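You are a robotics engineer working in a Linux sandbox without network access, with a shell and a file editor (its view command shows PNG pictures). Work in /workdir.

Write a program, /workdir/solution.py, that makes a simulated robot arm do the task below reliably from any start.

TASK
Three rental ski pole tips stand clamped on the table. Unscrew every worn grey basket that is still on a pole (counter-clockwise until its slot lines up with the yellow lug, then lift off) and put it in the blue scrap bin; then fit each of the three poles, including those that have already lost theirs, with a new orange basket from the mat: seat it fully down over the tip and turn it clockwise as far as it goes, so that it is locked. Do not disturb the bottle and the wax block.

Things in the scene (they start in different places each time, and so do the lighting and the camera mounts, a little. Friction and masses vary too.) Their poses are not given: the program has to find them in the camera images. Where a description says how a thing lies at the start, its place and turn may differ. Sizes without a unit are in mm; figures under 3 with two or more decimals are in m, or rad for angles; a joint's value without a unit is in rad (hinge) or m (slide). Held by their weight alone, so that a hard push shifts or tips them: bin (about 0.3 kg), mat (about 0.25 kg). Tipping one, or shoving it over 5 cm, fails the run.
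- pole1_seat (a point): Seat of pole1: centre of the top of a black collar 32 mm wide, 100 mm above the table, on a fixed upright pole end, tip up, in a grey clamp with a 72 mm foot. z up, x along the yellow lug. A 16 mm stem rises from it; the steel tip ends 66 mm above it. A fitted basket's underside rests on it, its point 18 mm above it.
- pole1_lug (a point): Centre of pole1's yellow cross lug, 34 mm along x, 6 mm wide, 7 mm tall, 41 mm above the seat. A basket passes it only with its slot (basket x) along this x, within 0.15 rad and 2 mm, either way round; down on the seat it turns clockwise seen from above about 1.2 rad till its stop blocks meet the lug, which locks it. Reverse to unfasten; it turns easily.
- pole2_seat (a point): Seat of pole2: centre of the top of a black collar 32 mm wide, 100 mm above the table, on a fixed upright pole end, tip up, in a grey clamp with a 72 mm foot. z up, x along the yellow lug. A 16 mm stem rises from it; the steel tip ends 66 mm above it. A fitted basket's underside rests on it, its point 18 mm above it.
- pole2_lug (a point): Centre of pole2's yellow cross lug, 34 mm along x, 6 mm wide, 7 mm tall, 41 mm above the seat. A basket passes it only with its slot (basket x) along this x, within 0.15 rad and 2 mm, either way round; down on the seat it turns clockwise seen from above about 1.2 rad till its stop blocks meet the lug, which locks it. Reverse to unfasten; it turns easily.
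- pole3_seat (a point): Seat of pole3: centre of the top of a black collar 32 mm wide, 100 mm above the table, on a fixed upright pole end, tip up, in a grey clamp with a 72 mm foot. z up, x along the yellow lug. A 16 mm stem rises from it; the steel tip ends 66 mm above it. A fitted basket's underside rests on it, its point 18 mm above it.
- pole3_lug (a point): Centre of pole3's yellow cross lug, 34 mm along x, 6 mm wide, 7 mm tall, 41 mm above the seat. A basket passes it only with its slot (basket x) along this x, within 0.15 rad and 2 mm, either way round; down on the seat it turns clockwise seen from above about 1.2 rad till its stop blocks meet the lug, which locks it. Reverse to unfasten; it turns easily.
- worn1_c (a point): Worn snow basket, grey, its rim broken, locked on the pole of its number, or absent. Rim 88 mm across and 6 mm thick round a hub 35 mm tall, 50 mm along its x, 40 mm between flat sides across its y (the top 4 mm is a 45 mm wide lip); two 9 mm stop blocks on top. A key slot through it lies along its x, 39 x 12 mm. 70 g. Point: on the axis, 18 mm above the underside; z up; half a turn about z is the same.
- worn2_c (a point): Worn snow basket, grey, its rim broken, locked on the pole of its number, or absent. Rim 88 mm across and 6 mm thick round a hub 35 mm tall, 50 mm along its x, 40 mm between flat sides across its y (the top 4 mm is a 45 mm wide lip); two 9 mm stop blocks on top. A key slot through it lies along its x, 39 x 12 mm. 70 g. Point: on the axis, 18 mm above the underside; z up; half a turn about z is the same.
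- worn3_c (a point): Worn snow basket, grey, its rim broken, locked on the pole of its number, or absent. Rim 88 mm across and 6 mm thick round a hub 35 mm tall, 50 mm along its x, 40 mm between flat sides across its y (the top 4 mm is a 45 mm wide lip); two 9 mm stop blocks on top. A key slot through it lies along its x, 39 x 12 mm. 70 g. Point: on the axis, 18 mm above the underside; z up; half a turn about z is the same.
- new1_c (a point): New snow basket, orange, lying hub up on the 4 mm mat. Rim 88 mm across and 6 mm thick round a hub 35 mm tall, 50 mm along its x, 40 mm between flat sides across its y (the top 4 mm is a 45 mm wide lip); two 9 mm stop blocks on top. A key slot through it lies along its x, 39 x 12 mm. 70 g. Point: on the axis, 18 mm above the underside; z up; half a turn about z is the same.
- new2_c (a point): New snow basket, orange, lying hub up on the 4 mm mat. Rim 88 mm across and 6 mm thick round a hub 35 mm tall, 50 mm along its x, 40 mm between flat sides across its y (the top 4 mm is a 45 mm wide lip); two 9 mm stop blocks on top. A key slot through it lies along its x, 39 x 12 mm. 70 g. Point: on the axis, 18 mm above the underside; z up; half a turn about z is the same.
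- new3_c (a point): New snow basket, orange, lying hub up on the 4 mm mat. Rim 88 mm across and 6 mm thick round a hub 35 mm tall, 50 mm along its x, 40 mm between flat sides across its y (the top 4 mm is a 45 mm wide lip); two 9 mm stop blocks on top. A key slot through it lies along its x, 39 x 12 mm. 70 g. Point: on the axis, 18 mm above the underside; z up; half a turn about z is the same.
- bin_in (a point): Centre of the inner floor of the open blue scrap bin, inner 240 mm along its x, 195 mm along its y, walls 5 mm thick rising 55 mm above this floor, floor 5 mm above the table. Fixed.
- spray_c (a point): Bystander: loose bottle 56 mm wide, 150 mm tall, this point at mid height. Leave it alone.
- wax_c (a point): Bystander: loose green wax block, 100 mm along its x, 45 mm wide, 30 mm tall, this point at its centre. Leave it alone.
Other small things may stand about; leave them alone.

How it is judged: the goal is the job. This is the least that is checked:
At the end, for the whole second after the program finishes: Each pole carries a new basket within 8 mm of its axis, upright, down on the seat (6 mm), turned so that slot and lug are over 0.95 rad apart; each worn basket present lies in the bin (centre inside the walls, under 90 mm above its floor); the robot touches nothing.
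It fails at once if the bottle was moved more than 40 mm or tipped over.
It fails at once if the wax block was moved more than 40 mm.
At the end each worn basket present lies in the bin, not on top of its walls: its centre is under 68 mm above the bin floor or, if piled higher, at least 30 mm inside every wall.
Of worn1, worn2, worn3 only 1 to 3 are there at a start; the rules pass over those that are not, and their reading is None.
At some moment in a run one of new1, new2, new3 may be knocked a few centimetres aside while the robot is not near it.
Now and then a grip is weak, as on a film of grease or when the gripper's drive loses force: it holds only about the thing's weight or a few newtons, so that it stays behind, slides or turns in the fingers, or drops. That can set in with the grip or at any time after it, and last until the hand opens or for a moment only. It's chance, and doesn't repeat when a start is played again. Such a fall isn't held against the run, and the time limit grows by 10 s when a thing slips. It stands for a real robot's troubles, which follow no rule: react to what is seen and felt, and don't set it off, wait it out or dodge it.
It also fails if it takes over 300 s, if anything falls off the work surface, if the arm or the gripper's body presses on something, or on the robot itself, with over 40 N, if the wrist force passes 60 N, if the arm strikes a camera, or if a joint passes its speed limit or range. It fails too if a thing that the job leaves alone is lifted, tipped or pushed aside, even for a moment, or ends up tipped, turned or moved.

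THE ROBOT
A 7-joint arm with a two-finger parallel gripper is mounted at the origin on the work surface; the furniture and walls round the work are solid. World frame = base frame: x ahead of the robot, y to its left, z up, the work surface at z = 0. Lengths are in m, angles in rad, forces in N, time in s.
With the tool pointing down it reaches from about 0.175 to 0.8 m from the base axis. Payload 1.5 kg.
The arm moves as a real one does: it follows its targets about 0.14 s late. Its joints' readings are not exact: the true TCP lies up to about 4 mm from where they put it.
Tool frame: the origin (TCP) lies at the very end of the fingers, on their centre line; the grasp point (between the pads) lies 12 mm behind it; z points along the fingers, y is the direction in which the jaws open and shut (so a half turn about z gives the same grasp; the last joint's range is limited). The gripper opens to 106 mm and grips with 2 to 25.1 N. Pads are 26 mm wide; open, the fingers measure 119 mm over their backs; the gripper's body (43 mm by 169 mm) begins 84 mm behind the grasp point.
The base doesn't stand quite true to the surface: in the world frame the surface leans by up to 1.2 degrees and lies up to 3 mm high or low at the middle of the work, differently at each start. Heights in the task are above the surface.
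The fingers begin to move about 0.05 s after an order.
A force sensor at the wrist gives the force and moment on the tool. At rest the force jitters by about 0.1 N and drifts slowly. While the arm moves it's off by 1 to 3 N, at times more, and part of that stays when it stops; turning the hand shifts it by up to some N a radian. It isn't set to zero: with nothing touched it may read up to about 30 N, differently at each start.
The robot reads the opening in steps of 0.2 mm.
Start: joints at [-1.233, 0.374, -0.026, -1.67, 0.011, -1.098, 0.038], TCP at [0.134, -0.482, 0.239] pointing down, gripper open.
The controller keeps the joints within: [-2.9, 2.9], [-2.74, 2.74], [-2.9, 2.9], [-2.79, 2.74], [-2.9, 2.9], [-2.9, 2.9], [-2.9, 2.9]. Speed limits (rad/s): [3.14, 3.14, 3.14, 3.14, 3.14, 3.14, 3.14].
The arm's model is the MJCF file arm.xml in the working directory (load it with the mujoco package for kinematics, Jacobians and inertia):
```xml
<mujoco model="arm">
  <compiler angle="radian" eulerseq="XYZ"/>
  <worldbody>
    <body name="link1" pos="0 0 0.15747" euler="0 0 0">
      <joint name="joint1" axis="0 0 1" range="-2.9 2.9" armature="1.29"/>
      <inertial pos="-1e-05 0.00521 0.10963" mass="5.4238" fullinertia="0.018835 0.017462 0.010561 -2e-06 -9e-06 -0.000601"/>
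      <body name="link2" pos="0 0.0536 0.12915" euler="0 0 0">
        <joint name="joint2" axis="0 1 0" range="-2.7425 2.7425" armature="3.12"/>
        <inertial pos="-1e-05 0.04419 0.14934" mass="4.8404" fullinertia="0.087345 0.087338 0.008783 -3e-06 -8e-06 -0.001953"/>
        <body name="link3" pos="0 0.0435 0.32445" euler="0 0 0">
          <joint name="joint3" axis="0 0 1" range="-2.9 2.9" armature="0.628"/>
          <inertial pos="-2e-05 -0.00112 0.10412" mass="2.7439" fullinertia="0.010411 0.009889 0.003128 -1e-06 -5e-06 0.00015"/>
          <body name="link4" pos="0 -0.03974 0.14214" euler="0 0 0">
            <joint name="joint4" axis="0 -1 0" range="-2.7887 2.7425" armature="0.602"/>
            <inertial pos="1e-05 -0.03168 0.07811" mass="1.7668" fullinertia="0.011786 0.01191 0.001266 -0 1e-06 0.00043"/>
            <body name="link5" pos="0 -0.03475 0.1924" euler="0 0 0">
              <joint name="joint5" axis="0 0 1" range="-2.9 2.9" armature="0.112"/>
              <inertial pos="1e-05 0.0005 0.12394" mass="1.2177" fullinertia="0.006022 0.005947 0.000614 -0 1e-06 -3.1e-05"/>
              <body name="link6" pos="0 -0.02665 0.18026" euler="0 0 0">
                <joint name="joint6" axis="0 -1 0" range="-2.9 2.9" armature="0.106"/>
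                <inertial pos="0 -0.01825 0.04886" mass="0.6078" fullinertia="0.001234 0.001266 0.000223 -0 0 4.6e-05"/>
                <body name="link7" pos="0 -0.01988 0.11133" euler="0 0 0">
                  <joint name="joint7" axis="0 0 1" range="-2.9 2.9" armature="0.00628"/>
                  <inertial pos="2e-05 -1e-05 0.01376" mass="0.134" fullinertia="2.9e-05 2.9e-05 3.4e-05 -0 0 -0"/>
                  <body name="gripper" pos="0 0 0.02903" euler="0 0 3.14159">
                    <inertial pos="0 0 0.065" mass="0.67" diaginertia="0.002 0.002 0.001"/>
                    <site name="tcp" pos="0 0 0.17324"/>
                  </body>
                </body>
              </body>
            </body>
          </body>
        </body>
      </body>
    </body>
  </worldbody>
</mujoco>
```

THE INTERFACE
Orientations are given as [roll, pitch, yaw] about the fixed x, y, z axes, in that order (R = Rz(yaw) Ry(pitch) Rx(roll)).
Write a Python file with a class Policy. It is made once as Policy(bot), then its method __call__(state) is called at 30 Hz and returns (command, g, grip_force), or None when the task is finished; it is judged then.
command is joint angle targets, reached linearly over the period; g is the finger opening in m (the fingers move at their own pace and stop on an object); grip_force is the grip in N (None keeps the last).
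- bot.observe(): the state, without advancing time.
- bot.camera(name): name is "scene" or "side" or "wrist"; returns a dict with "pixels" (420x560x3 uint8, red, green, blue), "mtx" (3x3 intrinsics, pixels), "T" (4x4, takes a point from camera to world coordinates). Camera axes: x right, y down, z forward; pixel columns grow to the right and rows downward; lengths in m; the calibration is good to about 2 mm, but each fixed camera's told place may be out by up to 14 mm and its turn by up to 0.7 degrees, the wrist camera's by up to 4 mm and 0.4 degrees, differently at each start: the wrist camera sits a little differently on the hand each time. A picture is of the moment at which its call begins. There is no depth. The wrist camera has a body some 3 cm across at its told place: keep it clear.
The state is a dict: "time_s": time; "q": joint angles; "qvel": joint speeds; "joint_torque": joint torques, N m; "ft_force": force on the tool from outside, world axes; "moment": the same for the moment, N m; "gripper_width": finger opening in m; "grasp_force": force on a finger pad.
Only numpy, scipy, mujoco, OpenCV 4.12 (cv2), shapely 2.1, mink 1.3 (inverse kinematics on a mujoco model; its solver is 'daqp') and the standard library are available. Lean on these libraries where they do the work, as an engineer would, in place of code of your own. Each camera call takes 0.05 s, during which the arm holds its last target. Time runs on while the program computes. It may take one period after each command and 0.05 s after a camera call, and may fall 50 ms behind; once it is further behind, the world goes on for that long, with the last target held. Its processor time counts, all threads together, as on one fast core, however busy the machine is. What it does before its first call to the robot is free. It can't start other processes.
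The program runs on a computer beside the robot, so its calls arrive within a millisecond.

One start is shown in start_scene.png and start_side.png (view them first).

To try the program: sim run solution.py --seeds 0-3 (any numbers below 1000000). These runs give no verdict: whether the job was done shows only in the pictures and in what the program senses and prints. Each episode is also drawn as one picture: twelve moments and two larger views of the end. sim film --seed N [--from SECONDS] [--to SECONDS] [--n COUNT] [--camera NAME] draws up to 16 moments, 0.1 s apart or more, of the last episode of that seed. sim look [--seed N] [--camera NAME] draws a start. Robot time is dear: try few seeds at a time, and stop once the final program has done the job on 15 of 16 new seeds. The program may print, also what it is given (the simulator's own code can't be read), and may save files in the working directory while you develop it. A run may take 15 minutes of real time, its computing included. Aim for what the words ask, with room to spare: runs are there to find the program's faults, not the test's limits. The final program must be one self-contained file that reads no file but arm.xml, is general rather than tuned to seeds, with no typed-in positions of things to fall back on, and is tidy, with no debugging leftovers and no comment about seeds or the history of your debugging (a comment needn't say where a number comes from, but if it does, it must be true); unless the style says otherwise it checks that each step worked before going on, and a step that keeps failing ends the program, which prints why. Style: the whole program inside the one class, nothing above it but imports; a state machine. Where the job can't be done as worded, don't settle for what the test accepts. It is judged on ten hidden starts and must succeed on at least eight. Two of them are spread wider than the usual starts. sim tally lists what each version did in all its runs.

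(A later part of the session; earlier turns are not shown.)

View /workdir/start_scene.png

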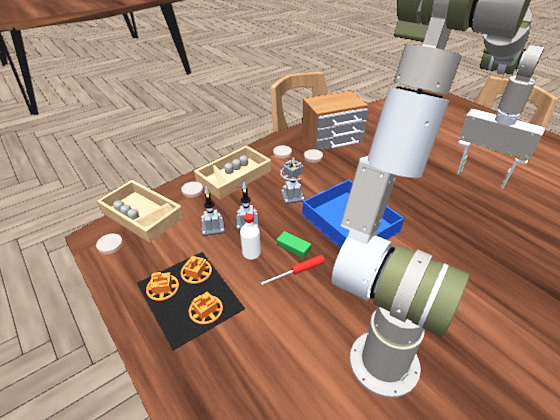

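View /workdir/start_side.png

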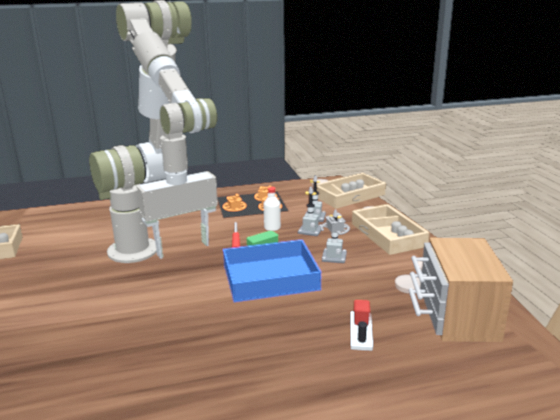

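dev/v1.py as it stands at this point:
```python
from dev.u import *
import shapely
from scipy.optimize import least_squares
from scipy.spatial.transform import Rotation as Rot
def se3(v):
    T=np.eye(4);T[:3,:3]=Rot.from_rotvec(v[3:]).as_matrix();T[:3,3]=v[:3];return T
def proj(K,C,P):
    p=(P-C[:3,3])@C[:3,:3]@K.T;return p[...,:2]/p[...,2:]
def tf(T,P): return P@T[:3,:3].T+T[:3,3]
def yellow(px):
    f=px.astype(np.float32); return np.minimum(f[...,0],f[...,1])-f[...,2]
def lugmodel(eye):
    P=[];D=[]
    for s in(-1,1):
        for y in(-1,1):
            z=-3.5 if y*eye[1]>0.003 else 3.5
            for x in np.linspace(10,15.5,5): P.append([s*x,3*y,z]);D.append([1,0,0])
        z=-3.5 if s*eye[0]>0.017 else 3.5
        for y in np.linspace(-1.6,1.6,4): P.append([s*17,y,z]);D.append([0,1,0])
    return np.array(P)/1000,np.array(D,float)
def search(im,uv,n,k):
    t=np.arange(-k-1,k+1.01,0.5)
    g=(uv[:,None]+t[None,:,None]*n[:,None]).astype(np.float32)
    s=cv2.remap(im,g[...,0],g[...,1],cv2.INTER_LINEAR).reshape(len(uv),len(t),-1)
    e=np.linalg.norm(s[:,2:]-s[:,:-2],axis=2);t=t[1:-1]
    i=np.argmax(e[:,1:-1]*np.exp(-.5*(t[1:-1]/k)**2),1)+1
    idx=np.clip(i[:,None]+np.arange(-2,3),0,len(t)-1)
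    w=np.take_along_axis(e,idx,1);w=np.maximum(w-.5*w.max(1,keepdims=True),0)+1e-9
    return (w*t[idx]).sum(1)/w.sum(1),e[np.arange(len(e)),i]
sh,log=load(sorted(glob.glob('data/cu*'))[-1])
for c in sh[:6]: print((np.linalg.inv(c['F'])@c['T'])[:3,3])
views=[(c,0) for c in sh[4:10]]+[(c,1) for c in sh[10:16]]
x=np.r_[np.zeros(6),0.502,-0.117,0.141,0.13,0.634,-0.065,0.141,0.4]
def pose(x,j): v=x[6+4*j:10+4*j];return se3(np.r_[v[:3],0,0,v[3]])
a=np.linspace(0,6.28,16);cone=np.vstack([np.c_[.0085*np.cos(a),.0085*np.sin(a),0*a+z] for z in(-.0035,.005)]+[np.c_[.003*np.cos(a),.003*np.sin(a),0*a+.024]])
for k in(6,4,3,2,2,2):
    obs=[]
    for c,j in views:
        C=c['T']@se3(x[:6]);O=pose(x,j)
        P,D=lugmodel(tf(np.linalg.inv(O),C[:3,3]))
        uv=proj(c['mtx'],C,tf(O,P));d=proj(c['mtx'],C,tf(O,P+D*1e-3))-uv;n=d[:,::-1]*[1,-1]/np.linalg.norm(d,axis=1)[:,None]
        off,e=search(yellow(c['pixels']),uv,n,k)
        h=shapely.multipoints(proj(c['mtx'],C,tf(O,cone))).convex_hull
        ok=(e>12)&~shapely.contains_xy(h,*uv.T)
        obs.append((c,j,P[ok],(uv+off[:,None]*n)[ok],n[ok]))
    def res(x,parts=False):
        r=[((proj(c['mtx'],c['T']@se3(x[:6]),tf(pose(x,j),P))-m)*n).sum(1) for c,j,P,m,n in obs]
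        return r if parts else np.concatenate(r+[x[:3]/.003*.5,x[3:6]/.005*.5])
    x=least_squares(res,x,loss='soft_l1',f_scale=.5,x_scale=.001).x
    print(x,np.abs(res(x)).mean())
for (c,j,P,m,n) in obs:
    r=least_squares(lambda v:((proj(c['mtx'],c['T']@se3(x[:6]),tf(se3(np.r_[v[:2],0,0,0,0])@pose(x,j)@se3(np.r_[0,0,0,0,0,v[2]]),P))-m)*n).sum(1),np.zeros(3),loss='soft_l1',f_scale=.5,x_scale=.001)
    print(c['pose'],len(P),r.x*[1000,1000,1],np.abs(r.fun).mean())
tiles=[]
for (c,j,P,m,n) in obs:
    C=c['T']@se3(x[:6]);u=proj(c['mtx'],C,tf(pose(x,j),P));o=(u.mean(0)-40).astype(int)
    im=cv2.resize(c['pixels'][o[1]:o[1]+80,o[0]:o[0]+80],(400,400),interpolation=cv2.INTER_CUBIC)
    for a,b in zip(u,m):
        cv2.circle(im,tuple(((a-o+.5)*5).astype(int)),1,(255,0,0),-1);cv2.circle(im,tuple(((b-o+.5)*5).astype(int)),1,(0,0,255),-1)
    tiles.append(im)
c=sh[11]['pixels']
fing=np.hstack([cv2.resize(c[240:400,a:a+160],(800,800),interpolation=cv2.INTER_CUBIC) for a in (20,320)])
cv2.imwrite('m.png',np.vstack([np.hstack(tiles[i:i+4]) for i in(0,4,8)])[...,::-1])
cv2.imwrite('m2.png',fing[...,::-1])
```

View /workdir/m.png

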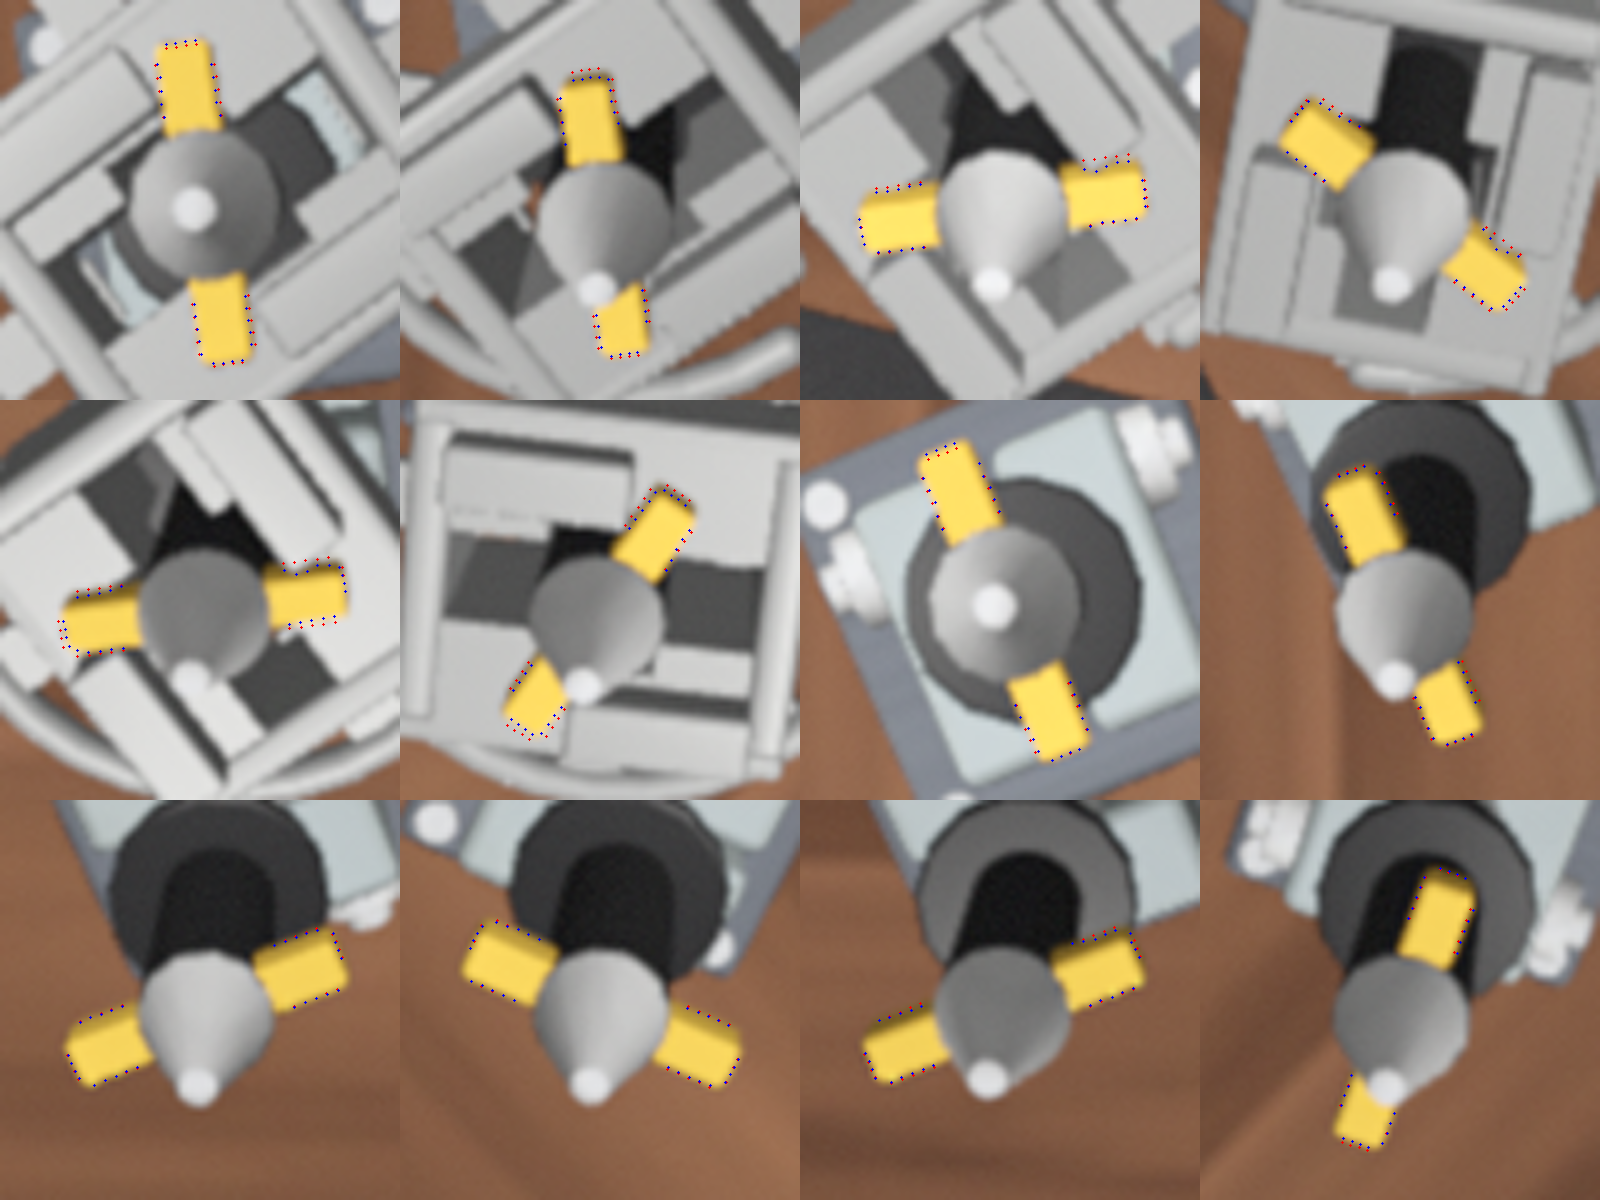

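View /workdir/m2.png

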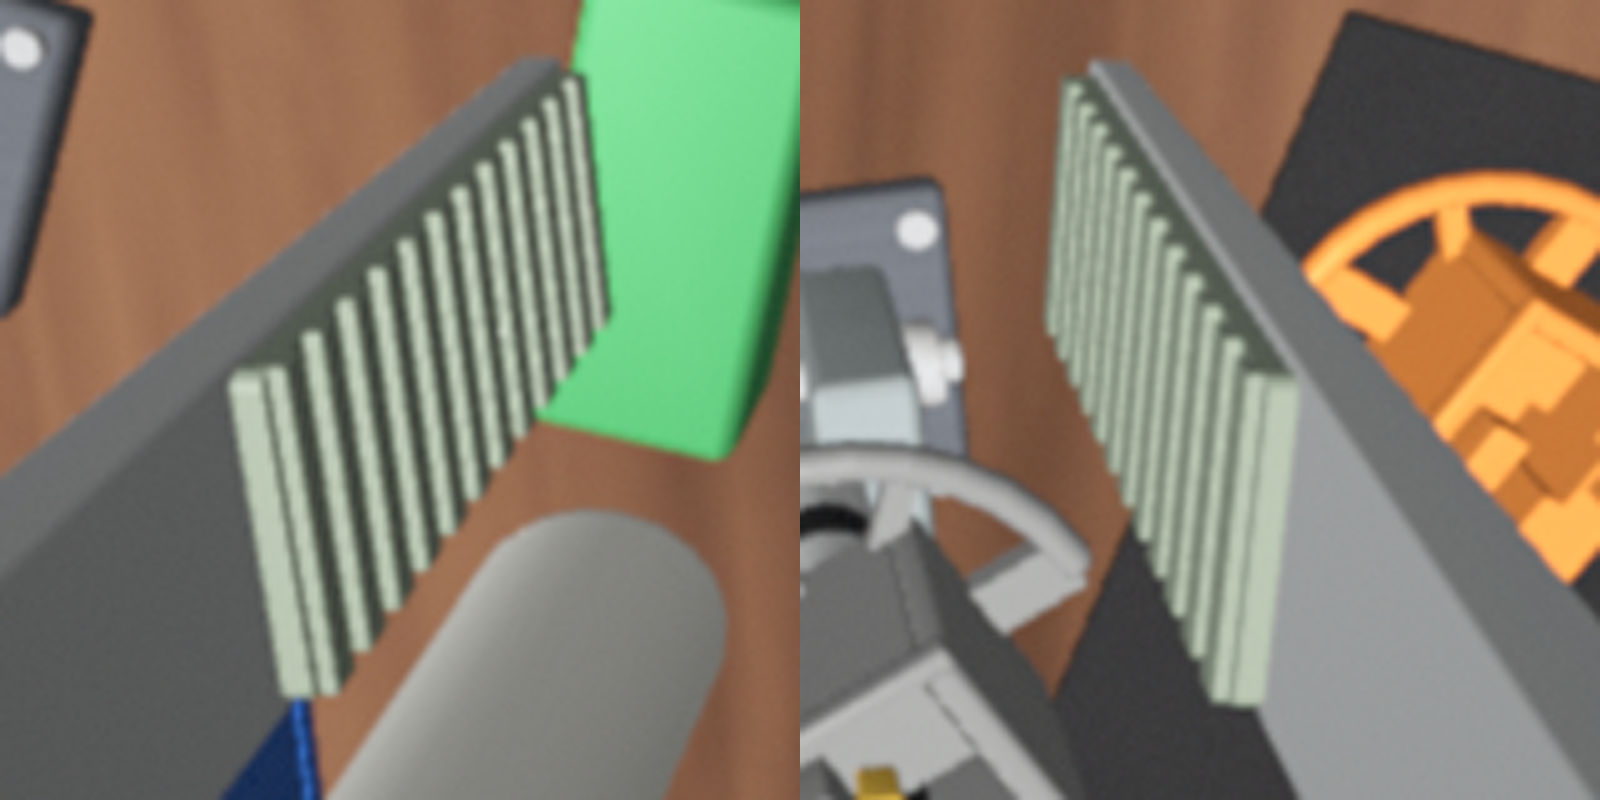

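```bash
cd /workdir; sed -i 's/z=-3.5 if y\*eye\[1\]>0.003 else 3.5/z=3.5/; s/z=-3.5 if s\*eye\[0\]>0.017 else 3.5/z=3.5/' dev/v1.py
python - <<'E'
s=open('/workdir/dev/v1.py').read()
s=s.replace("f=px.astype(np.float32); return np.minimum(f[...,0],f[...,1])-f[...,2]","f=px.astype(np.float32); y=f[...,1]-f[...,2]; top=np.median(f[y>105],axis=0) if 0 else np.float32([250,218,95]); return np.minimum(np.linalg.norm(f-top,axis=2),90)")
open('/workdir/dev/v1.py','w').write(s)
E
python -m dev.v1;  sed -i 's/x\[3:6\]\/.005\*.5/x[3:6]\/.001/' dev/v1.py; python -m dev.v1
```

```text
[ 0.0713  0.0136 -0.154 ]
[ 0.0713  0.0136 -0.154 ]
[ 0.0713  0.0135 -0.154 ]
[ 0.0713  0.0136 -0.154 ]
[ 0.0713  0.0136 -0.1541]
[ 0.0713  0.0136 -0.154 ]
[-0.0016 -0.0037 -0.0007 -0.001   0.0023 -0.0062  0.5046 -0.1163  0.1376  0.1431  0.6376 -0.0638  0.1383  0.3988] 1.744688073131509
[-0.0008 -0.0061 -0.0008 -0.01   -0.0026 -0.0073  0.505  -0.1161  0.137   0.1428  0.6382 -0.0637  0.1385  0.3985] 0.4620963249004472
[-0.0009 -0.0057 -0.0008 -0.008  -0.0025 -0.007   0.505  -0.1161  0.137   0.1431  0.6382 -0.0637  0.1385  0.3975] 0.4556362235049588
[-0.0009 -0.0057 -0.0008 -0.008  -0.0024 -0.0068  0.505  -0.1161  0.137   0.143   0.6382 -0.0637  0.1385  0.3975] 0.4552252995556898
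[-0.0009 -0.0057 -0.0008 -0.0081 -0.0024 -0.0069  0.505  -0.1161  0.137   0.1431  0.6382 -0.0637  0.1385  0.3975] 0.4553196737269483
[-0.0009 -0.0057 -0.0008 -0.0081 -0.0025 -0.0069  0.505  -0.1161  0.137   0.1431  0.6382 -0.0637  0.1385  0.3975] 0.4554835174315542
[ 0.432 -0.117  0.19   0.   ] 28 [ 0.3856  0.0972 -0.0009] 0.6437287000613636
[ 0.502 -0.117  0.19   0.   ] 26 [-0.1566  0.0204 -0.0066] 0.5082105791510438
[ 0.502 -0.117  0.19   1.57 ] 28 [-0.0536 -0.0142  0.0014] 0.1122361666448913
[ 0.502 -0.117  0.19   2.4  ] 28 [-0.0194 -0.0661 -0.0036] 0.2348105142818925
[ 0.502 -0.117  0.19  -1.57 ] 28 [-0.1395  0.052   0.0064] 0.6444628106313337
[ 0.502 -0.117  0.19  -2.4  ] 25 [-0.0384  0.0505  0.0072] 0.4270087876487779
[ 0.564 -0.065  0.19   0.   ] 28 [ 0.248  -0.0666  0.0006] 0.45450945809855836
[ 0.634 -0.065  0.19   0.   ] 28 [-0.1554 -0.0023 -0.0011] 0.45022471695976973
[ 0.634 -0.065  0.19   1.57 ] 28 [-0.1015 -0.0493 -0.0014] 0.35119566577904887
[ 0.634 -0.065  0.19   2.4  ] 28 [-0.0141 -0.0353 -0.0044] 0.29214694779043515
[ 0.634 -0.065  0.19  -1.57 ] 28 [-0.0757  0.1602  0.0032] 0.5605267698180273
[ 0.634 -0.065  0.19  -2.4  ] 25 [-0.0384  0.1061  0.0105] 0.4935717661556424
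[ 0.0713  0.0136 -0.154 ]
[ 0.0713  0.0136 -0.154 ]
[ 0.0713  0.0135 -0.154 ]
[ 0.0713  0.0136 -0.154 ]
[ 0.0713  0.0136 -0.1541]
[ 0.0713  0.0136 -0.154 ]
[-0.0012 -0.0034 -0.0007  0.      0.0002 -0.0018  0.5046 -0.1163  0.1377  0.1386  0.6376 -0.064   0.1384  0.395 ] 1.748092252289533
[-0.0014 -0.004  -0.0008 -0.0001  0.0001 -0.0021  0.505  -0.1161  0.1367  0.1383  0.6382 -0.0637  0.1383  0.3936] 0.4738951468882222
[-0.0014 -0.0039 -0.0008 -0.      0.0001 -0.0021  0.505  -0.1161  0.1368  0.1384  0.6382 -0.0637  0.1383  0.3934] 0.46297873873404943
[-0.0014 -0.0039 -0.0008 -0.      0.0001 -0.0021  0.505  -0.1161  0.1368  0.1385  0.6382 -0.0637  0.1383  0.3935] 0.4629452607035702
[-0.0014 -0.0039 -0.0008 -0.      0.0001 -0.0021  0.505  -0.1161  0.1368  0.1383  0.6382 -0.0637  0.1383  0.3933] 0.46261578948518967
[-0.0014 -0.0039 -0.0008 -0.      0.0001 -0.0021  0.505  -0.1161  0.1368  0.1386  0.6382 -0.0637  0.1383  0.3934] 0.46363845810375187
[ 0.432 -0.117  0.19   0.   ] 28 [ 0.377  -0.0615  0.0006] 0.6128919488151671
[ 0.502 -0.117  0.19   0.   ] 26 [-0.1761  0.1137 -0.0056] 0.5358036174926359
[ 0.502 -0.117  0.19   1.57 ] 28 [-0.0991 -0.0033  0.    ] 0.09500426182175707
[ 0.502 -0.117  0.19   2.4  ] 28 [-0.0426 -0.076  -0.0022] 0.2510939364153549
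[ 0.502 -0.117  0.19  -1.57 ] 28 [-0.1043  0.109   0.005 ] 0.6573054478323276
[ 0.502 -0.117  0.19  -2.4  ] 26 [-0.002   0.0336  0.0041] 0.4616878941144125
[ 0.564 -0.065  0.19   0.   ] 28 [ 0.2114 -0.1998  0.0017] 0.398912258301017
[ 0.634 -0.065  0.19   0.   ] 28 [-0.1881  0.112   0.0002] 0.4829754336597546
[ 0.634 -0.065  0.19   1.57 ] 28 [-0.1416 -0.0236 -0.0035] 0.36571771900956124
[ 0.634 -0.065  0.19   2.4  ] 28 [-0.026  -0.0251 -0.0038] 0.30523267243021474
[ 0.634 -0.065  0.19  -1.57 ] 28 [-0.0315  0.229   0.0016] 0.5796847902705364
[ 0.634 -0.065  0.19  -2.4  ] 25 [-0.0028  0.1378  0.0099] 0.525769476957531
```

```bash
cd /workdir; cat dev/base.py > dev/p3.py; cat >> dev/p3.py <<'E'
class Policy(Base):
    tag='gr'
    def rep(s,n): print(n,round(s.st['time_s'],2),s.pose,s.fk(s.st['q'])[:3,3]-s.pose[:3],'w',s.st['gripper_width'],round(s.st['grasp_force'],1),s.st['ft_force']-s.f0,s.st['moment']-s.m0)
    def zero(s): s.f0=np.mean([l['ft_force'] for l in s.log[-6:]],0);s.m0=np.mean([l['moment'] for l in s.log[-6:]],0)
    def main(s):
        s.f=25
        yield from s.move([0.3,-0.4,0.3,-0.8])
        p=np.array([0.5050,-0.1161]);L=0.138;y=L-1.06;zs=0.1368-0.041
        s.g=0.07
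        yield from s.move([*p,0.19,y]);yield from s.wait(.4);s.shot()
        for dz in (0.018,0.009,0.014):
            s.g=0.07;yield from s.wait(.6)
            yield from s.move([*p,zs+dz,y],v=.12);yield from s.wait(.4);s.zero()
            s.g=0.0
            for i in range(5):
                yield from s.wait(.2);s.rep('close')
            s.shot()
        for i in range(45):
            s.pose[3]-=0.006;s.q=s.ik(s.pose);yield
            if i%2==0:s.rep('cw')
            if abs(s.st['moment'][2]-s.m0[2])>.3:break
        yield from s.move([*p,zs+dz,L]);yield from s.wait(.4);s.rep('turned');s.shot();s.zero()
        for ax,sg in ((2,-1),(1,1),(0,1)):
            for i in range(60):
                s.pose[ax]+=sg*0.0001;s.q=s.ik(s.pose);yield
                if i%3==0:s.rep('push')
                if np.linalg.norm(s.st['ft_force']-s.f0)>10:break
            yield from s.move([*p,zs+dz,L]);yield from s.wait(.4);s.rep('back')
        for i in range(80):
            s.pose[2]+=0.001;s.q=s.ik(s.pose);yield
            if i%6==0:s.rep('lift')
            if np.linalg.norm(s.st['ft_force']-s.f0)>10:return
        yield from s.wait(.4);s.shot()
        yield from s.move([*p,0.21,L]);yield from s.wait(.4);s.shot()
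        yield from s.move([0.55,0.03,0.21,L]);yield from s.wait(.4);s.shot()
        s.g=0.106;yield from s.wait(1.5);s.shot()
E
sim run dev/p3.py --seeds 2;python -c "
from dev.u import *
sh,log=load(sorted(glob.glob('data/gr*'))[-1])
im=[s['pixels'] for s in sh];im+=[im[-1]]*9
cv2.imwrite('m.png',np.vstack([np.hstack(im[i:i+3]) for i in (0,3,6)])[...,::-1])"
```

View /workdir/m.png

```text
seed 2: ran (28.55 s)
  peaks (forces smoothed over 0.04 s; joint_speed as a share of its limit): {'wrist_N': 10.48, 'joint_speed': 0.44}
  printed:
    close 5.62 [ 0.505  -0.1161  0.1138 -0.922 ] [ 0.0001 -0.      0.0001] w 0.045899999999999996 0.0 [-0.0553 -0.1242  0.1242] [-0.0008  0.0047  0.0099]
    close 5.82 [ 0.505  -0.1161  0.1138 -0.922 ] [ 0.     -0.0001  0.0001] w 0.044676 24.9 [ 0.0142 -0.0953  0.0963] [-0.0178  0.0019  0.007 ]
    close 6.02 [ 0.505  -0.1161  0.1138 -0.922 ] [ 0.     -0.0001  0.0001] w 0.044676 24.9 [-0.1399 -0.1276  0.19  ] [-0.0016  0.0112 -0.021 ]
    close 6.22 [ 0.505  -0.1161  0.1138 -0.922 ] [ 0.     -0.0001  0.0001] w 0.044676 24.9 [-0.0993 -0.2834  0.7092] [-0.0036  0.0395 -0.01  ]
    close 6.42 [ 0.505  -0.1161  0.1138 -0.922 ] [ 0.     -0.0001  0.0001] w 0.044676 24.9 [-0.0503 -0.1785  0.8315] [-0.0173  0.0506 -0.0067]
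    close 7.97 [ 0.505  -0.1161  0.1048 -0.922 ] [ 0.     -0.0001 -0.0002] w 0.045899999999999996 0.0 [ 0.5162 -0.1469 -0.7696] [ 0.0039 -0.0816 -0.0094]
    close 8.17 [ 0.505  -0.1161  0.1048 -0.922 ] [ 0.0001  0.     -0.0001] w 0.043859999999999996 25.0 [ 0.6501 -0.016  -1.1608] [ 0.0184 -0.0883 -0.0088]
    close 8.37 [ 0.505  -0.1161  0.1048 -0.922 ] [ 0.0001  0.0001 -0.0001] w 0.043859999999999996 25.0 [ 0.4606  0.2025 -1.0488] [-0.006  -0.0785 -0.0122]
    close 8.57 [ 0.505  -0.1161  0.1048 -0.922 ] [ 0.0001  0.0001 -0.0001] w 0.043859999999999996 25.0 [ 0.6442 -0.0009 -1.0989] [ 0.0063 -0.0785 -0.0077]
    close 8.77 [ 0.505  -0.1161  0.1048 -0.922 ] [ 0.0001  0.0001 -0.0001] w 0.043859999999999996 25.0 [ 0.4009 -0.0227 -1.249 ] [-0.0227 -0.0749 -0.003 ]
    close 10.32 [ 0.505  -0.1161  0.1098 -0.922 ] [ 0.0003  0.0007 -0.0001] w 0.045899999999999996 0.0 [ 1.0982  0.5906 -0.8474] [ 0.0649 -0.0777  0.0084]
    close 10.52 [ 0.505  -0.1161  0.1098 -0.922 ] [ 0.0001  0.0004 -0.0001] w 0.044064 25.0 [ 0.1     0.0709 -0.4321] [ 0.0039  0.0043 -0.0126]
    close 10.72 [ 0.505  -0.1161  0.1098 -0.922 ] [ 0.0001  0.0004 -0.0001] w 0.044064 25.0 [ 0.0971  0.2798 -0.4209] [0.034  0.0011 0.0145]
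    close 10.92 [ 0.505  -0.1161  0.1098 -0.922 ] [ 0.0001  0.0004 -0.0001] w 0.044064 25.0 [-0.0357  0.019  -0.1923] [ 0.0308 -0.0162 -0.0033]
    close 11.12 [ 0.505  -0.1161  0.1098 -0.922 ] [-0.      0.0001 -0.0001] w 0.044064 25.0 [-0.1798  0.0624 -0.6641] [-0.0069 -0.0145  0.0004]
    cw 11.2 [ 0.505  -0.1161  0.1098 -0.928 ] [-0.0001  0.0002 -0.    ] w 0.044064 25.0 [ 0.0679  0.3177 -0.4056] [ 0.0067 -0.0004  0.0071]
    cw 11.27 [ 0.505  -0.1161  0.1098 -0.94  ] [-0.      0.0002 -0.    ] w 0.044064 25.0 [ 0.167  -0.0674 -0.7283] [0.0142 0.0021 0.0088]
    cw 11.33 [ 0.505  -0.1161  0.1098 -0.952 ] [-0.0001  0.0001 -0.    ] w 0.044064 25.0 [-0.2559  0.2707 -0.9181] [0.0198 0.0048 0.0126]
    cw 11.4 [ 0.505  -0.1161  0.1098 -0.964 ] [-0.0001  0.0002 -0.0001] w 0.044064 25.0 [ 0.1148  0.1796 -0.4536] [ 0.0289  0.0017 -0.0034]
    cw 11.47 [ 0.505  -0.1161  0.1098 -0.976 ] [-0.0001  0.0003 -0.0001] w 0.044064 25.0 [-0.0435  0.4692 -0.613 ] [0.0978 0.0191 0.0133]
    cw 11.53 [ 0.505  -0.1161  0.1098 -0.988 ] [-0.0001  0.0004 -0.0001] w 0.044064 25.0 [-0.0813  0.6482 -0.672 ] [0.1049 0.018  0.0187]
    cw 11.6 [ 0.505  -0.1161  0.1098 -1.    ] [-0.0002  0.0004 -0.0001] w 0.044064 25.0 [-0.3532  0.8056 -0.4218] [0.1276 0.0201 0.0286]
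    cw 11.67 [ 0.505  -0.1161  0.1098 -1.012 ] [-0.0002  0.0004 -0.0001] w 0.044064 25.0 [-0.2001  0.9081 -0.4623] [0.1327 0.0326 0.0897]
    cw 11.73 [ 0.505  -0.1161  0.1098 -1.024 ] [-0.0002  0.0004 -0.0001] w 0.044064 25.0 [-0.1699  0.9171 -0.3117] [0.1469 0.0282 0.1506]
    cw 11.8 [ 0.505  -0.1161  0.1098 -1.036 ] [-0.0002  0.0004 -0.0001] w 0.044064 25.0 [-0.5554  1.1819 -0.1661] [0.1523 0.049  0.2257]
    cw 11.87 [ 0.505  -0.1161  0.1098 -1.048 ] [-0.0002  0.0004 -0.0001] w 0.044064 25.0 [ 0.0199  0.9593 -0.2817] [0.1661 0.0307 0.3146]
    turned 13.83 [ 0.505  -0.1161  0.1098  0.138 ] [ 0.0001 -0.0012  0.0002] w 0.044064 25.0 [-0.0386  0.1521 -0.4077] [ 0.0927  0.1752 -0.0407]
    push 13.92 [ 0.505  -0.1161  0.1097  0.138 ] [ 0.0002 -0.0009  0.0003] w 0.044064 25.0 [ 0.1574  0.1557 -0.0155] [-0.0117  0.0088  0.0155]
    push 14.02 [ 0.505  -0.1161  0.1094  0.138 ] [ 0.0003 -0.0006  0.0006] w 0.044064 25.0 [-0.0828 -0.2492 -0.0602] [-0.0042 -0.003   0.0015]
    push 14.12 [ 0.505  -0.1161  0.1091  0.138 ] [ 0.0003 -0.0003  0.0009] w 0.044064 25.0 [ 0.034   0.0645 -0.1857] [ 0.0023  0.0006 -0.0074]
    push 14.22 [ 0.505  -0.1161  0.1088  0.138 ] [ 0.0006 -0.0003  0.0012] w 0.044064 25.0 [ 0.0051  0.0473 -0.1295] [-0.003  -0.0179  0.0077]
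    push 14.32 [ 0.505  -0.1161  0.1085  0.138 ] [ 0.0008 -0.0002  0.0014] w 0.044064 25.0 [0.2161 0.2713 0.2557] [-0.0201 -0.0109  0.0034]
    push 14.42 [ 0.505  -0.1161  0.1082  0.138 ] [ 0.0008 -0.0002  0.0016] w 0.044064 25.0 [-0.2546  0.3246  3.2094] [ 0.0839  0.0909 -0.0036]
    push 14.52 [ 0.505  -0.1161  0.1079  0.138 ] [ 0.0008 -0.0003  0.0018] w 0.044064 25.0 [-1.0642  0.5735  6.2346] [0.1789 0.1747 0.0203]
    push 14.62 [ 0.505  -0.1161  0.1076  0.138 ] [ 0.0008 -0.0003  0.0021] w 0.044064 25.0 [-1.6245  0.9629  8.8037] [0.2602 0.2688 0.0222]
    push 14.72 [ 0.505  -0.1161  0.1073  0.138 ] [ 0.0008 -0.0003  0.0024] w 0.044064 25.0 [-1.6464  1.0091  9.9351] [0.3111 0.3255 0.0192]
    back 15.42 [ 0.505  -0.1161  0.1098  0.138 ] [ 0.0007 -0.0003 -0.0001] w 0.044064 25.0 [-0.1366  0.1692  5.5821] [ 0.0989 -0.0152 -0.0048]
    push 15.45 [ 0.505  -0.116   0.1098  0.138 ] [ 0.0007 -0.0004 -0.0001] w 0.044064 25.0 [-0.0099  0.105   5.8216] [ 0.0964 -0.0463 -0.0084]
    push 15.55 [ 0.505  -0.1157  0.1098  0.138 ] [ 0.0007 -0.0007 -0.0001] w 0.044064 25.0 [0.0058 0.2448 5.6648] [ 0.103  -0.0437 -0.003 ]
    push 15.65 [ 0.505  -0.1154  0.1098  0.138 ] [ 0.0007 -0.0009 -0.0001] w 0.044064 25.0 [ 0.1189 -0.1488  5.0738] [-0.0232 -0.0451 -0.0063]
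    push 15.75 [ 0.505  -0.1151  0.1098  0.138 ] [ 0.0007 -0.0012 -0.    ] w 0.044064 25.0 [ 0.1393 -0.7933  3.9084] [-0.1504 -0.1121 -0.0125]
    push 15.85 [ 0.505  -0.1148  0.1098  0.138 ] [ 0.0006 -0.0013 -0.    ] w 0.044064 25.0 [ 0.2087 -0.9918  3.4865] [-0.1801 -0.1098 -0.0124]
    push 15.95 [ 0.505  -0.1145  0.1098  0.138 ] [ 0.0003 -0.0009 -0.    ] w 0.044064 25.0 [ 0.4172 -1.0536  3.329 ] [-0.1748 -0.096  -0.0111]
    push 16.05 [ 0.505  -0.1142  0.1098  0.138 ] [ 0.0002 -0.0007 -0.    ] w 0.044064 25.0 [ 0.1548 -1.0888  3.3049] [-0.2082 -0.1125 -0.0115]
    push 16.15 [ 0.505  -0.1139  0.1098  0.138 ] [ 0.     -0.0008 -0.    ] w 0.044064 25.0 [ 0.1591 -1.3837  3.1418] [-0.2568 -0.0854 -0.0056]
    push 16.25 [ 0.505  -0.1136  0.1098  0.138 ] [-0.0001 -0.0009 -0.    ] w 0.044064 25.0 [ 0.0164 -1.5634  3.13  ] [-0.282  -0.0733 -0.0198]
    push 16.35 [ 0.505  -0.1133  0.1098  0.138 ] [-0.0003 -0.0009 -0.    ] w 0.044064 25.0 [ 0.1581 -1.783   3.3283] [-0.3432 -0.017  -0.0148]
    push 16.45 [ 0.505  -0.113   0.1098  0.138 ] [-0.0004 -0.0012 -0.    ] w 0.044064 25.0 [-0.1495 -2.4155  2.8764] [-0.4313 -0.0248 -0.0146]
    push 16.55 [ 0.505  -0.1127  0.1098  0.138 ] [-0.0004 -0.0014 -0.    ] w 0.044064 25.0 [ 0.2149 -3.0436  2.5399] [-0.5326 -0.0559 -0.0191]
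    push 16.65 [ 0.505  -0.1124  0.1098  0.138 ] [-0.0004 -0.0017  0.    ] w 0.044064 25.0 [-0.005  -3.9035  2.2035] [-0.6944 -0.0398 -0.0213]
    push 16.75 [ 0.505  -0.1121  0.1098  0.138 ] [-0.0004 -0.002   0.    ] w 0.044064 25.0 [ 0.2117 -4.7527  1.6011] [-0.8634 -0.0758 -0.02  ]
    push 16.85 [ 0.505  -0.1118  0.1098  0.138 ] [-0.0004 -0.0023  0.    ] w 0.044064 25.0 [ 0.3335 -5.7925  1.2629] [-1.0399 -0.0757 -0.0121]
    push 16.95 [ 0.505  -0.1115  0.1098  0.138 ] [-0.0004 -0.0026  0.    ] w 0.044064 25.0 [ 0.3451 -6.2925  0.7807] [-1.1182 -0.0998 -0.0171]
    push 17.05 [ 0.505  -0.1112  0.1098  0.138 ] [-0.0004 -0.0029  0.    ] w 0.044064 25.0 [ 0.3232 -6.7987  0.8632] [-1.1928 -0.1069 -0.0059]
    push 17.15 [ 0.505  -0.1109  0.1098  0.138 ] [-0.0004 -0.0032  0.    ] w 0.044064 25.0 [ 0.3515 -7.0071  0.587 ] [-1.2932 -0.1202  0.0025]
    push 17.25 [ 0.505  -0.1106  0.1098  0.138 ] [-0.0004 -0.0035  0.    ] w 0.044064 25.0 [ 0.5139 -7.667   0.2997] [-1.3583 -0.1035 -0.0009]
    push 17.35 [ 0.505  -0.1103  0.1098  0.138 ] [-0.0004 -0.0038  0.    ] w 0.044064 25.0 [ 0.6375 -8.0258  0.293 ] [-1.4506 -0.1152  0.0053]
    back 18.12 [ 0.505  -0.1161  0.1098  0.138 ] [-0.0005  0.002  -0.    ] w 0.044064 25.0 [-0.653 -0.876  3.537] [-0.1279  0.1088  0.005 ]
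    push 18.15 [ 0.5051 -0.1161  0.1098  0.138 ] [-0.0005  0.002  -0.    ] w 0.044064 25.0 [-1.0753 -0.6185  3.5208] [-0.0901  0.1288 -0.0091]
    push 18.25 [ 0.5054 -0.1161  0.1098  0.138 ] [-0.0008  0.002  -0.    ] w 0.044064 25.0 [-1.4798  0.0269  4.8336] [0.0047 0.2518 0.0008]
    push 18.35 [ 0.5057 -0.1161  0.1098  0.138 ] [-0.0011  0.002  -0.    ] w 0.044064 25.0 [-2.2558  0.5416  5.8415] [0.1675 0.4205 0.0024]
    push 18.45 [ 0.506  -0.1161  0.1098  0.138 ] [-0.0014  0.0019 -0.    ] w 0.044064 25.0 [-2.9599  1.1648  6.8391] [0.2517 0.531  0.0162]
    push 18.55 [ 0.5063 -0.1161  0.1098  0.138 ] [-0.0013  0.0015 -0.    ] w 0.044064 25.0 [-2.8606  0.9551  5.9466] [ 0.146   0.4453 -0.0113]
    push 18.65 [ 0.5066 -0.1161  0.1098  0.138 ] [-0.0015  0.0014 -0.    ] w 0.044064 25.0 [-2.9985  0.7258  6.5553] [ 0.1459  0.5362 -0.0029]
    push 18.75 [ 0.5069 -0.1161  0.1098  0.138 ] [-0.0018  0.0014 -0.    ] w 0.044064 25.0 [-3.3416  0.5259  6.8393] [ 0.1491  0.5874 -0.0064]
    push 18.85 [ 0.5072 -0.1161  0.1098  0.138 ] [-0.0021  0.0014 -0.    ] w 0.044064 25.0 [-3.6601  0.7963  7.2462] [0.1994 0.6374 0.0085]
    push 18.95 [ 0.5075 -0.1161  0.1098  0.138 ] [-0.0023  0.0014 -0.    ] w 0.044064 25.0 [-4.0449  1.3046  7.5573] [0.2231 0.6986 0.0279]
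    push 19.05 [ 0.5078 -0.1161  0.1098  0.138 ] [-0.0018  0.0007 -0.    ] w 0.044064 25.0 [-2.9912 -0.0768  5.9073] [0.0525 0.5171 0.0099]
    push 19.15 [ 0.5081 -0.1161  0.1098  0.138 ] [-0.002   0.0007 -0.    ] w 0.044064 25.0 [-3.6004  0.0619  6.8759] [0.0751 0.6292 0.025 ]
    push 19.25 [ 0.5084 -0.1161  0.1098  0.138 ] [-0.0023  0.0006 -0.    ] w 0.044064 25.0 [-3.9686  0.2873  7.1856] [0.1012 0.6886 0.0276]
    push 19.35 [ 0.5087 -0.1161  0.1098  0.138 ] [-0.0026  0.0006 -0.    ] w 0.044064 25.0 [-4.3347  0.2404  7.5329] [0.1159 0.7539 0.0223]
    push 19.45 [ 0.509  -0.1161  0.1098  0.138 ] [-0.0022  0.0002 -0.    ] w 0.044064 25.0 [-3.4782 -0.2314  6.8239] [0.0131 0.6494 0.0004]
    push 19.55 [ 0.5093 -0.1161  0.1098  0.138 ] [-0.0025  0.0002 -0.    ] w 0.044064 25.0 [-4.0763 -0.068   7.1729] [0.0621 0.7197 0.0198]
    push 19.65 [ 0.5096 -0.1161  0.1098  0.138 ] [-0.0028  0.0002 -0.    ] w 0.044064 25.0 [-4.2822  0.0307  7.3602] [ 0.0803  0.7766 -0.0148]
    push 19.75 [ 0.5099 -0.1161  0.1098  0.138 ] [-0.0031  0.0002 -0.    ] w 0.044064 25.0 [-4.855   0.0748  7.9016] [0.0989 0.8483 0.0364]
    push 19.85 [ 0.5102 -0.1161  0.1098  0.138 ] [-0.0034  0.0002 -0.    ] w 0.044064 25.0 [-5.15    0.0226  8.2145] [0.107  0.9251 0.0115]
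    back 20.58 [ 0.505  -0.1161  0.1098  0.138 ] [ 0.0014  0.0002 -0.0001] w 0.044064 25.0 [ 0.7286 -0.7026  2.9174] [-0.111  -0.1976 -0.0193]
    lift 20.62 [ 0.505  -0.1161  0.1108  0.138 ] [ 0.0013  0.0003 -0.0011] w 0.044064 25.0 [ 0.8204 -0.6308  2.7552] [-0.0906 -0.1839 -0.0109]
    lift 20.82 [ 0.505  -0.1161  0.1168  0.138 ] [-0.0014  0.0011 -0.0052] w 0.044064 25.0 [-0.0481  0.3045  0.1367] [ 0.0107 -0.0162 -0.0046]
    lift 21.02 [ 0.505  -0.1161  0.1228  0.138 ] [-0.0011  0.0006 -0.0045] w 0.044064 25.0 [0.3697 0.4699 0.255 ] [-0.0186  0.0003  0.0189]
    lift 21.22 [ 0.505  -0.1161  0.1288  0.138 ] [-0.0004  0.0001 -0.004 ] w 0.044064 25.0 [-0.4729  0.6368  0.0306] [-0.0041 -0.0026 -0.0111]
    lift 21.42 [ 0.505  -0.1161  0.1348  0.138 ] [-0.0002  0.     -0.0039] w 0.044064 25.0 [ 0.1856  0.1749 -0.0974] [ 0.0007 -0.0007  0.0064]
    lift 21.62 [ 0.505  -0.1161  0.1408  0.138 ] [-0.0001  0.     -0.0038] w 0.044064 25.0 [-0.251   0.1811 -0.1886] [ 0.007  -0.007   0.0157]
    lift 21.82 [ 0.505  -0.1161  0.1468  0.138 ] [-0.0001 -0.     -0.0038] w 0.044064 25.0 [ 0.3103 -0.2255 -0.1132] [-0.0064 -0.0176 -0.0022]
    lift 22.02 [ 0.505  -0.1161  0.1528  0.138 ] [-0.0001 -0.     -0.0038] w 0.044064 25.0 [ 0.2531 -0.603  -0.0031] [-0.0006 -0.0138  0.0007]
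    lift 22.22 [ 0.505  -0.1161  0.1588  0.138 ] [-0.0001 -0.     -0.0038] w 0.044064 25.0 [0.3017 0.0373 0.0737] [-0.0143 -0.0089  0.0044]
    lift 22.42 [ 0.505  -0.1161  0.1648  0.138 ] [-0.0001 -0.0001 -0.0038] w 0.044064 25.0 [ 0.0732 -0.1921  0.1237] [0.0011 0.0074 0.0008]
    lift 22.62 [ 0.505  -0.1161  0.1708  0.138 ] [-0.0001 -0.0001 -0.0038] w 0.044064 25.0 [ 0.1256 -0.3812  0.2277] [-0.0052  0.0027 -0.0099]
    lift 22.82 [ 0.505  -0.1161  0.1768  0.138 ] [-0.0001 -0.0001 -0.0038] w 0.044064 25.0 [ 0.2044 -0.0644  0.3241] [-0.004   0.0007 -0.0041]
    lift 23.02 [ 0.505  -0.1161  0.1828  0.138 ] [-0.0001 -0.0001 -0.0038] w 0.044064 25.0 [-0.1169  0.099   0.3147] [ 0.001  -0.0066 -0.0031]
    lift 23.22 [ 0.505  -0.1161  0.1888  0.138 ] [-0.0001 -0.0001 -0.0038] w 0.044064 25.0 [0.3061 0.1369 0.0512] [-0.0017 -0.013  -0.0173]
seed 2 drawn, picture: /workdir/pics/film_7_2.png
1 run
```

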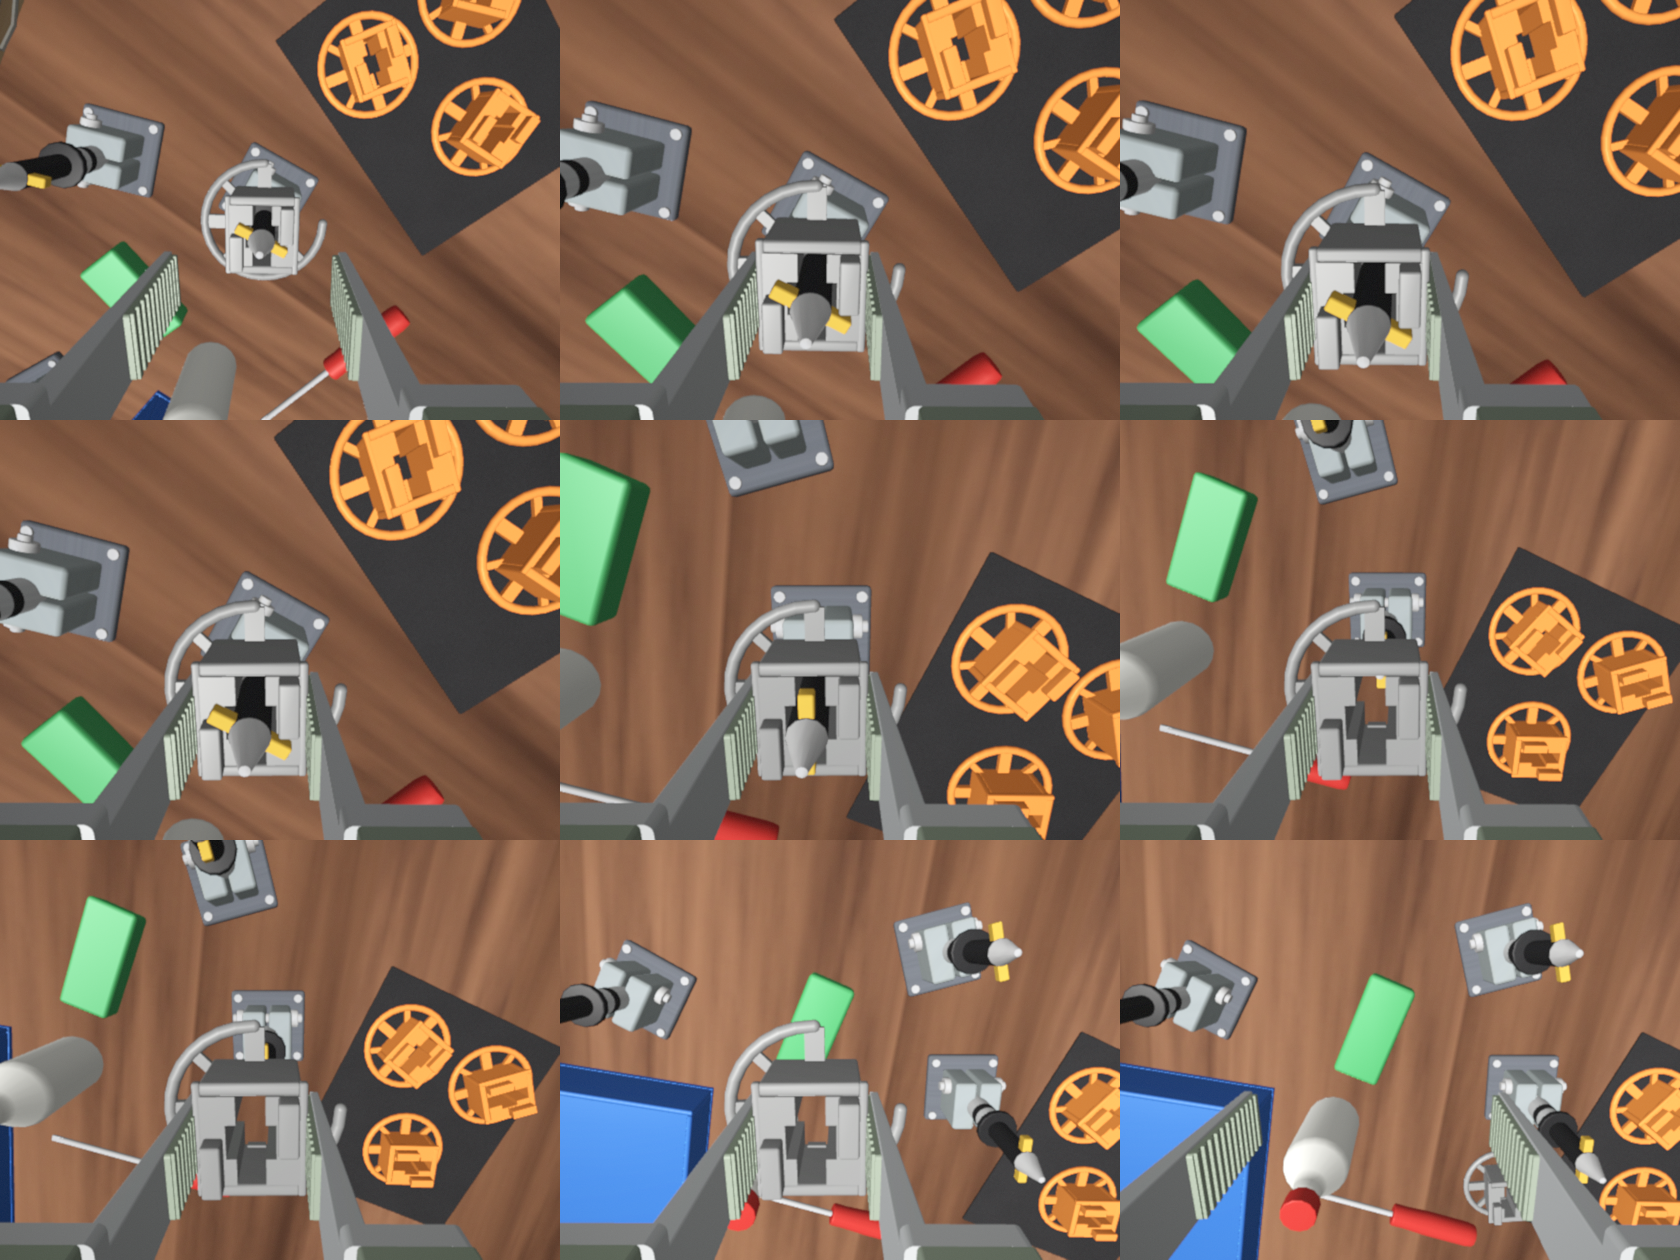

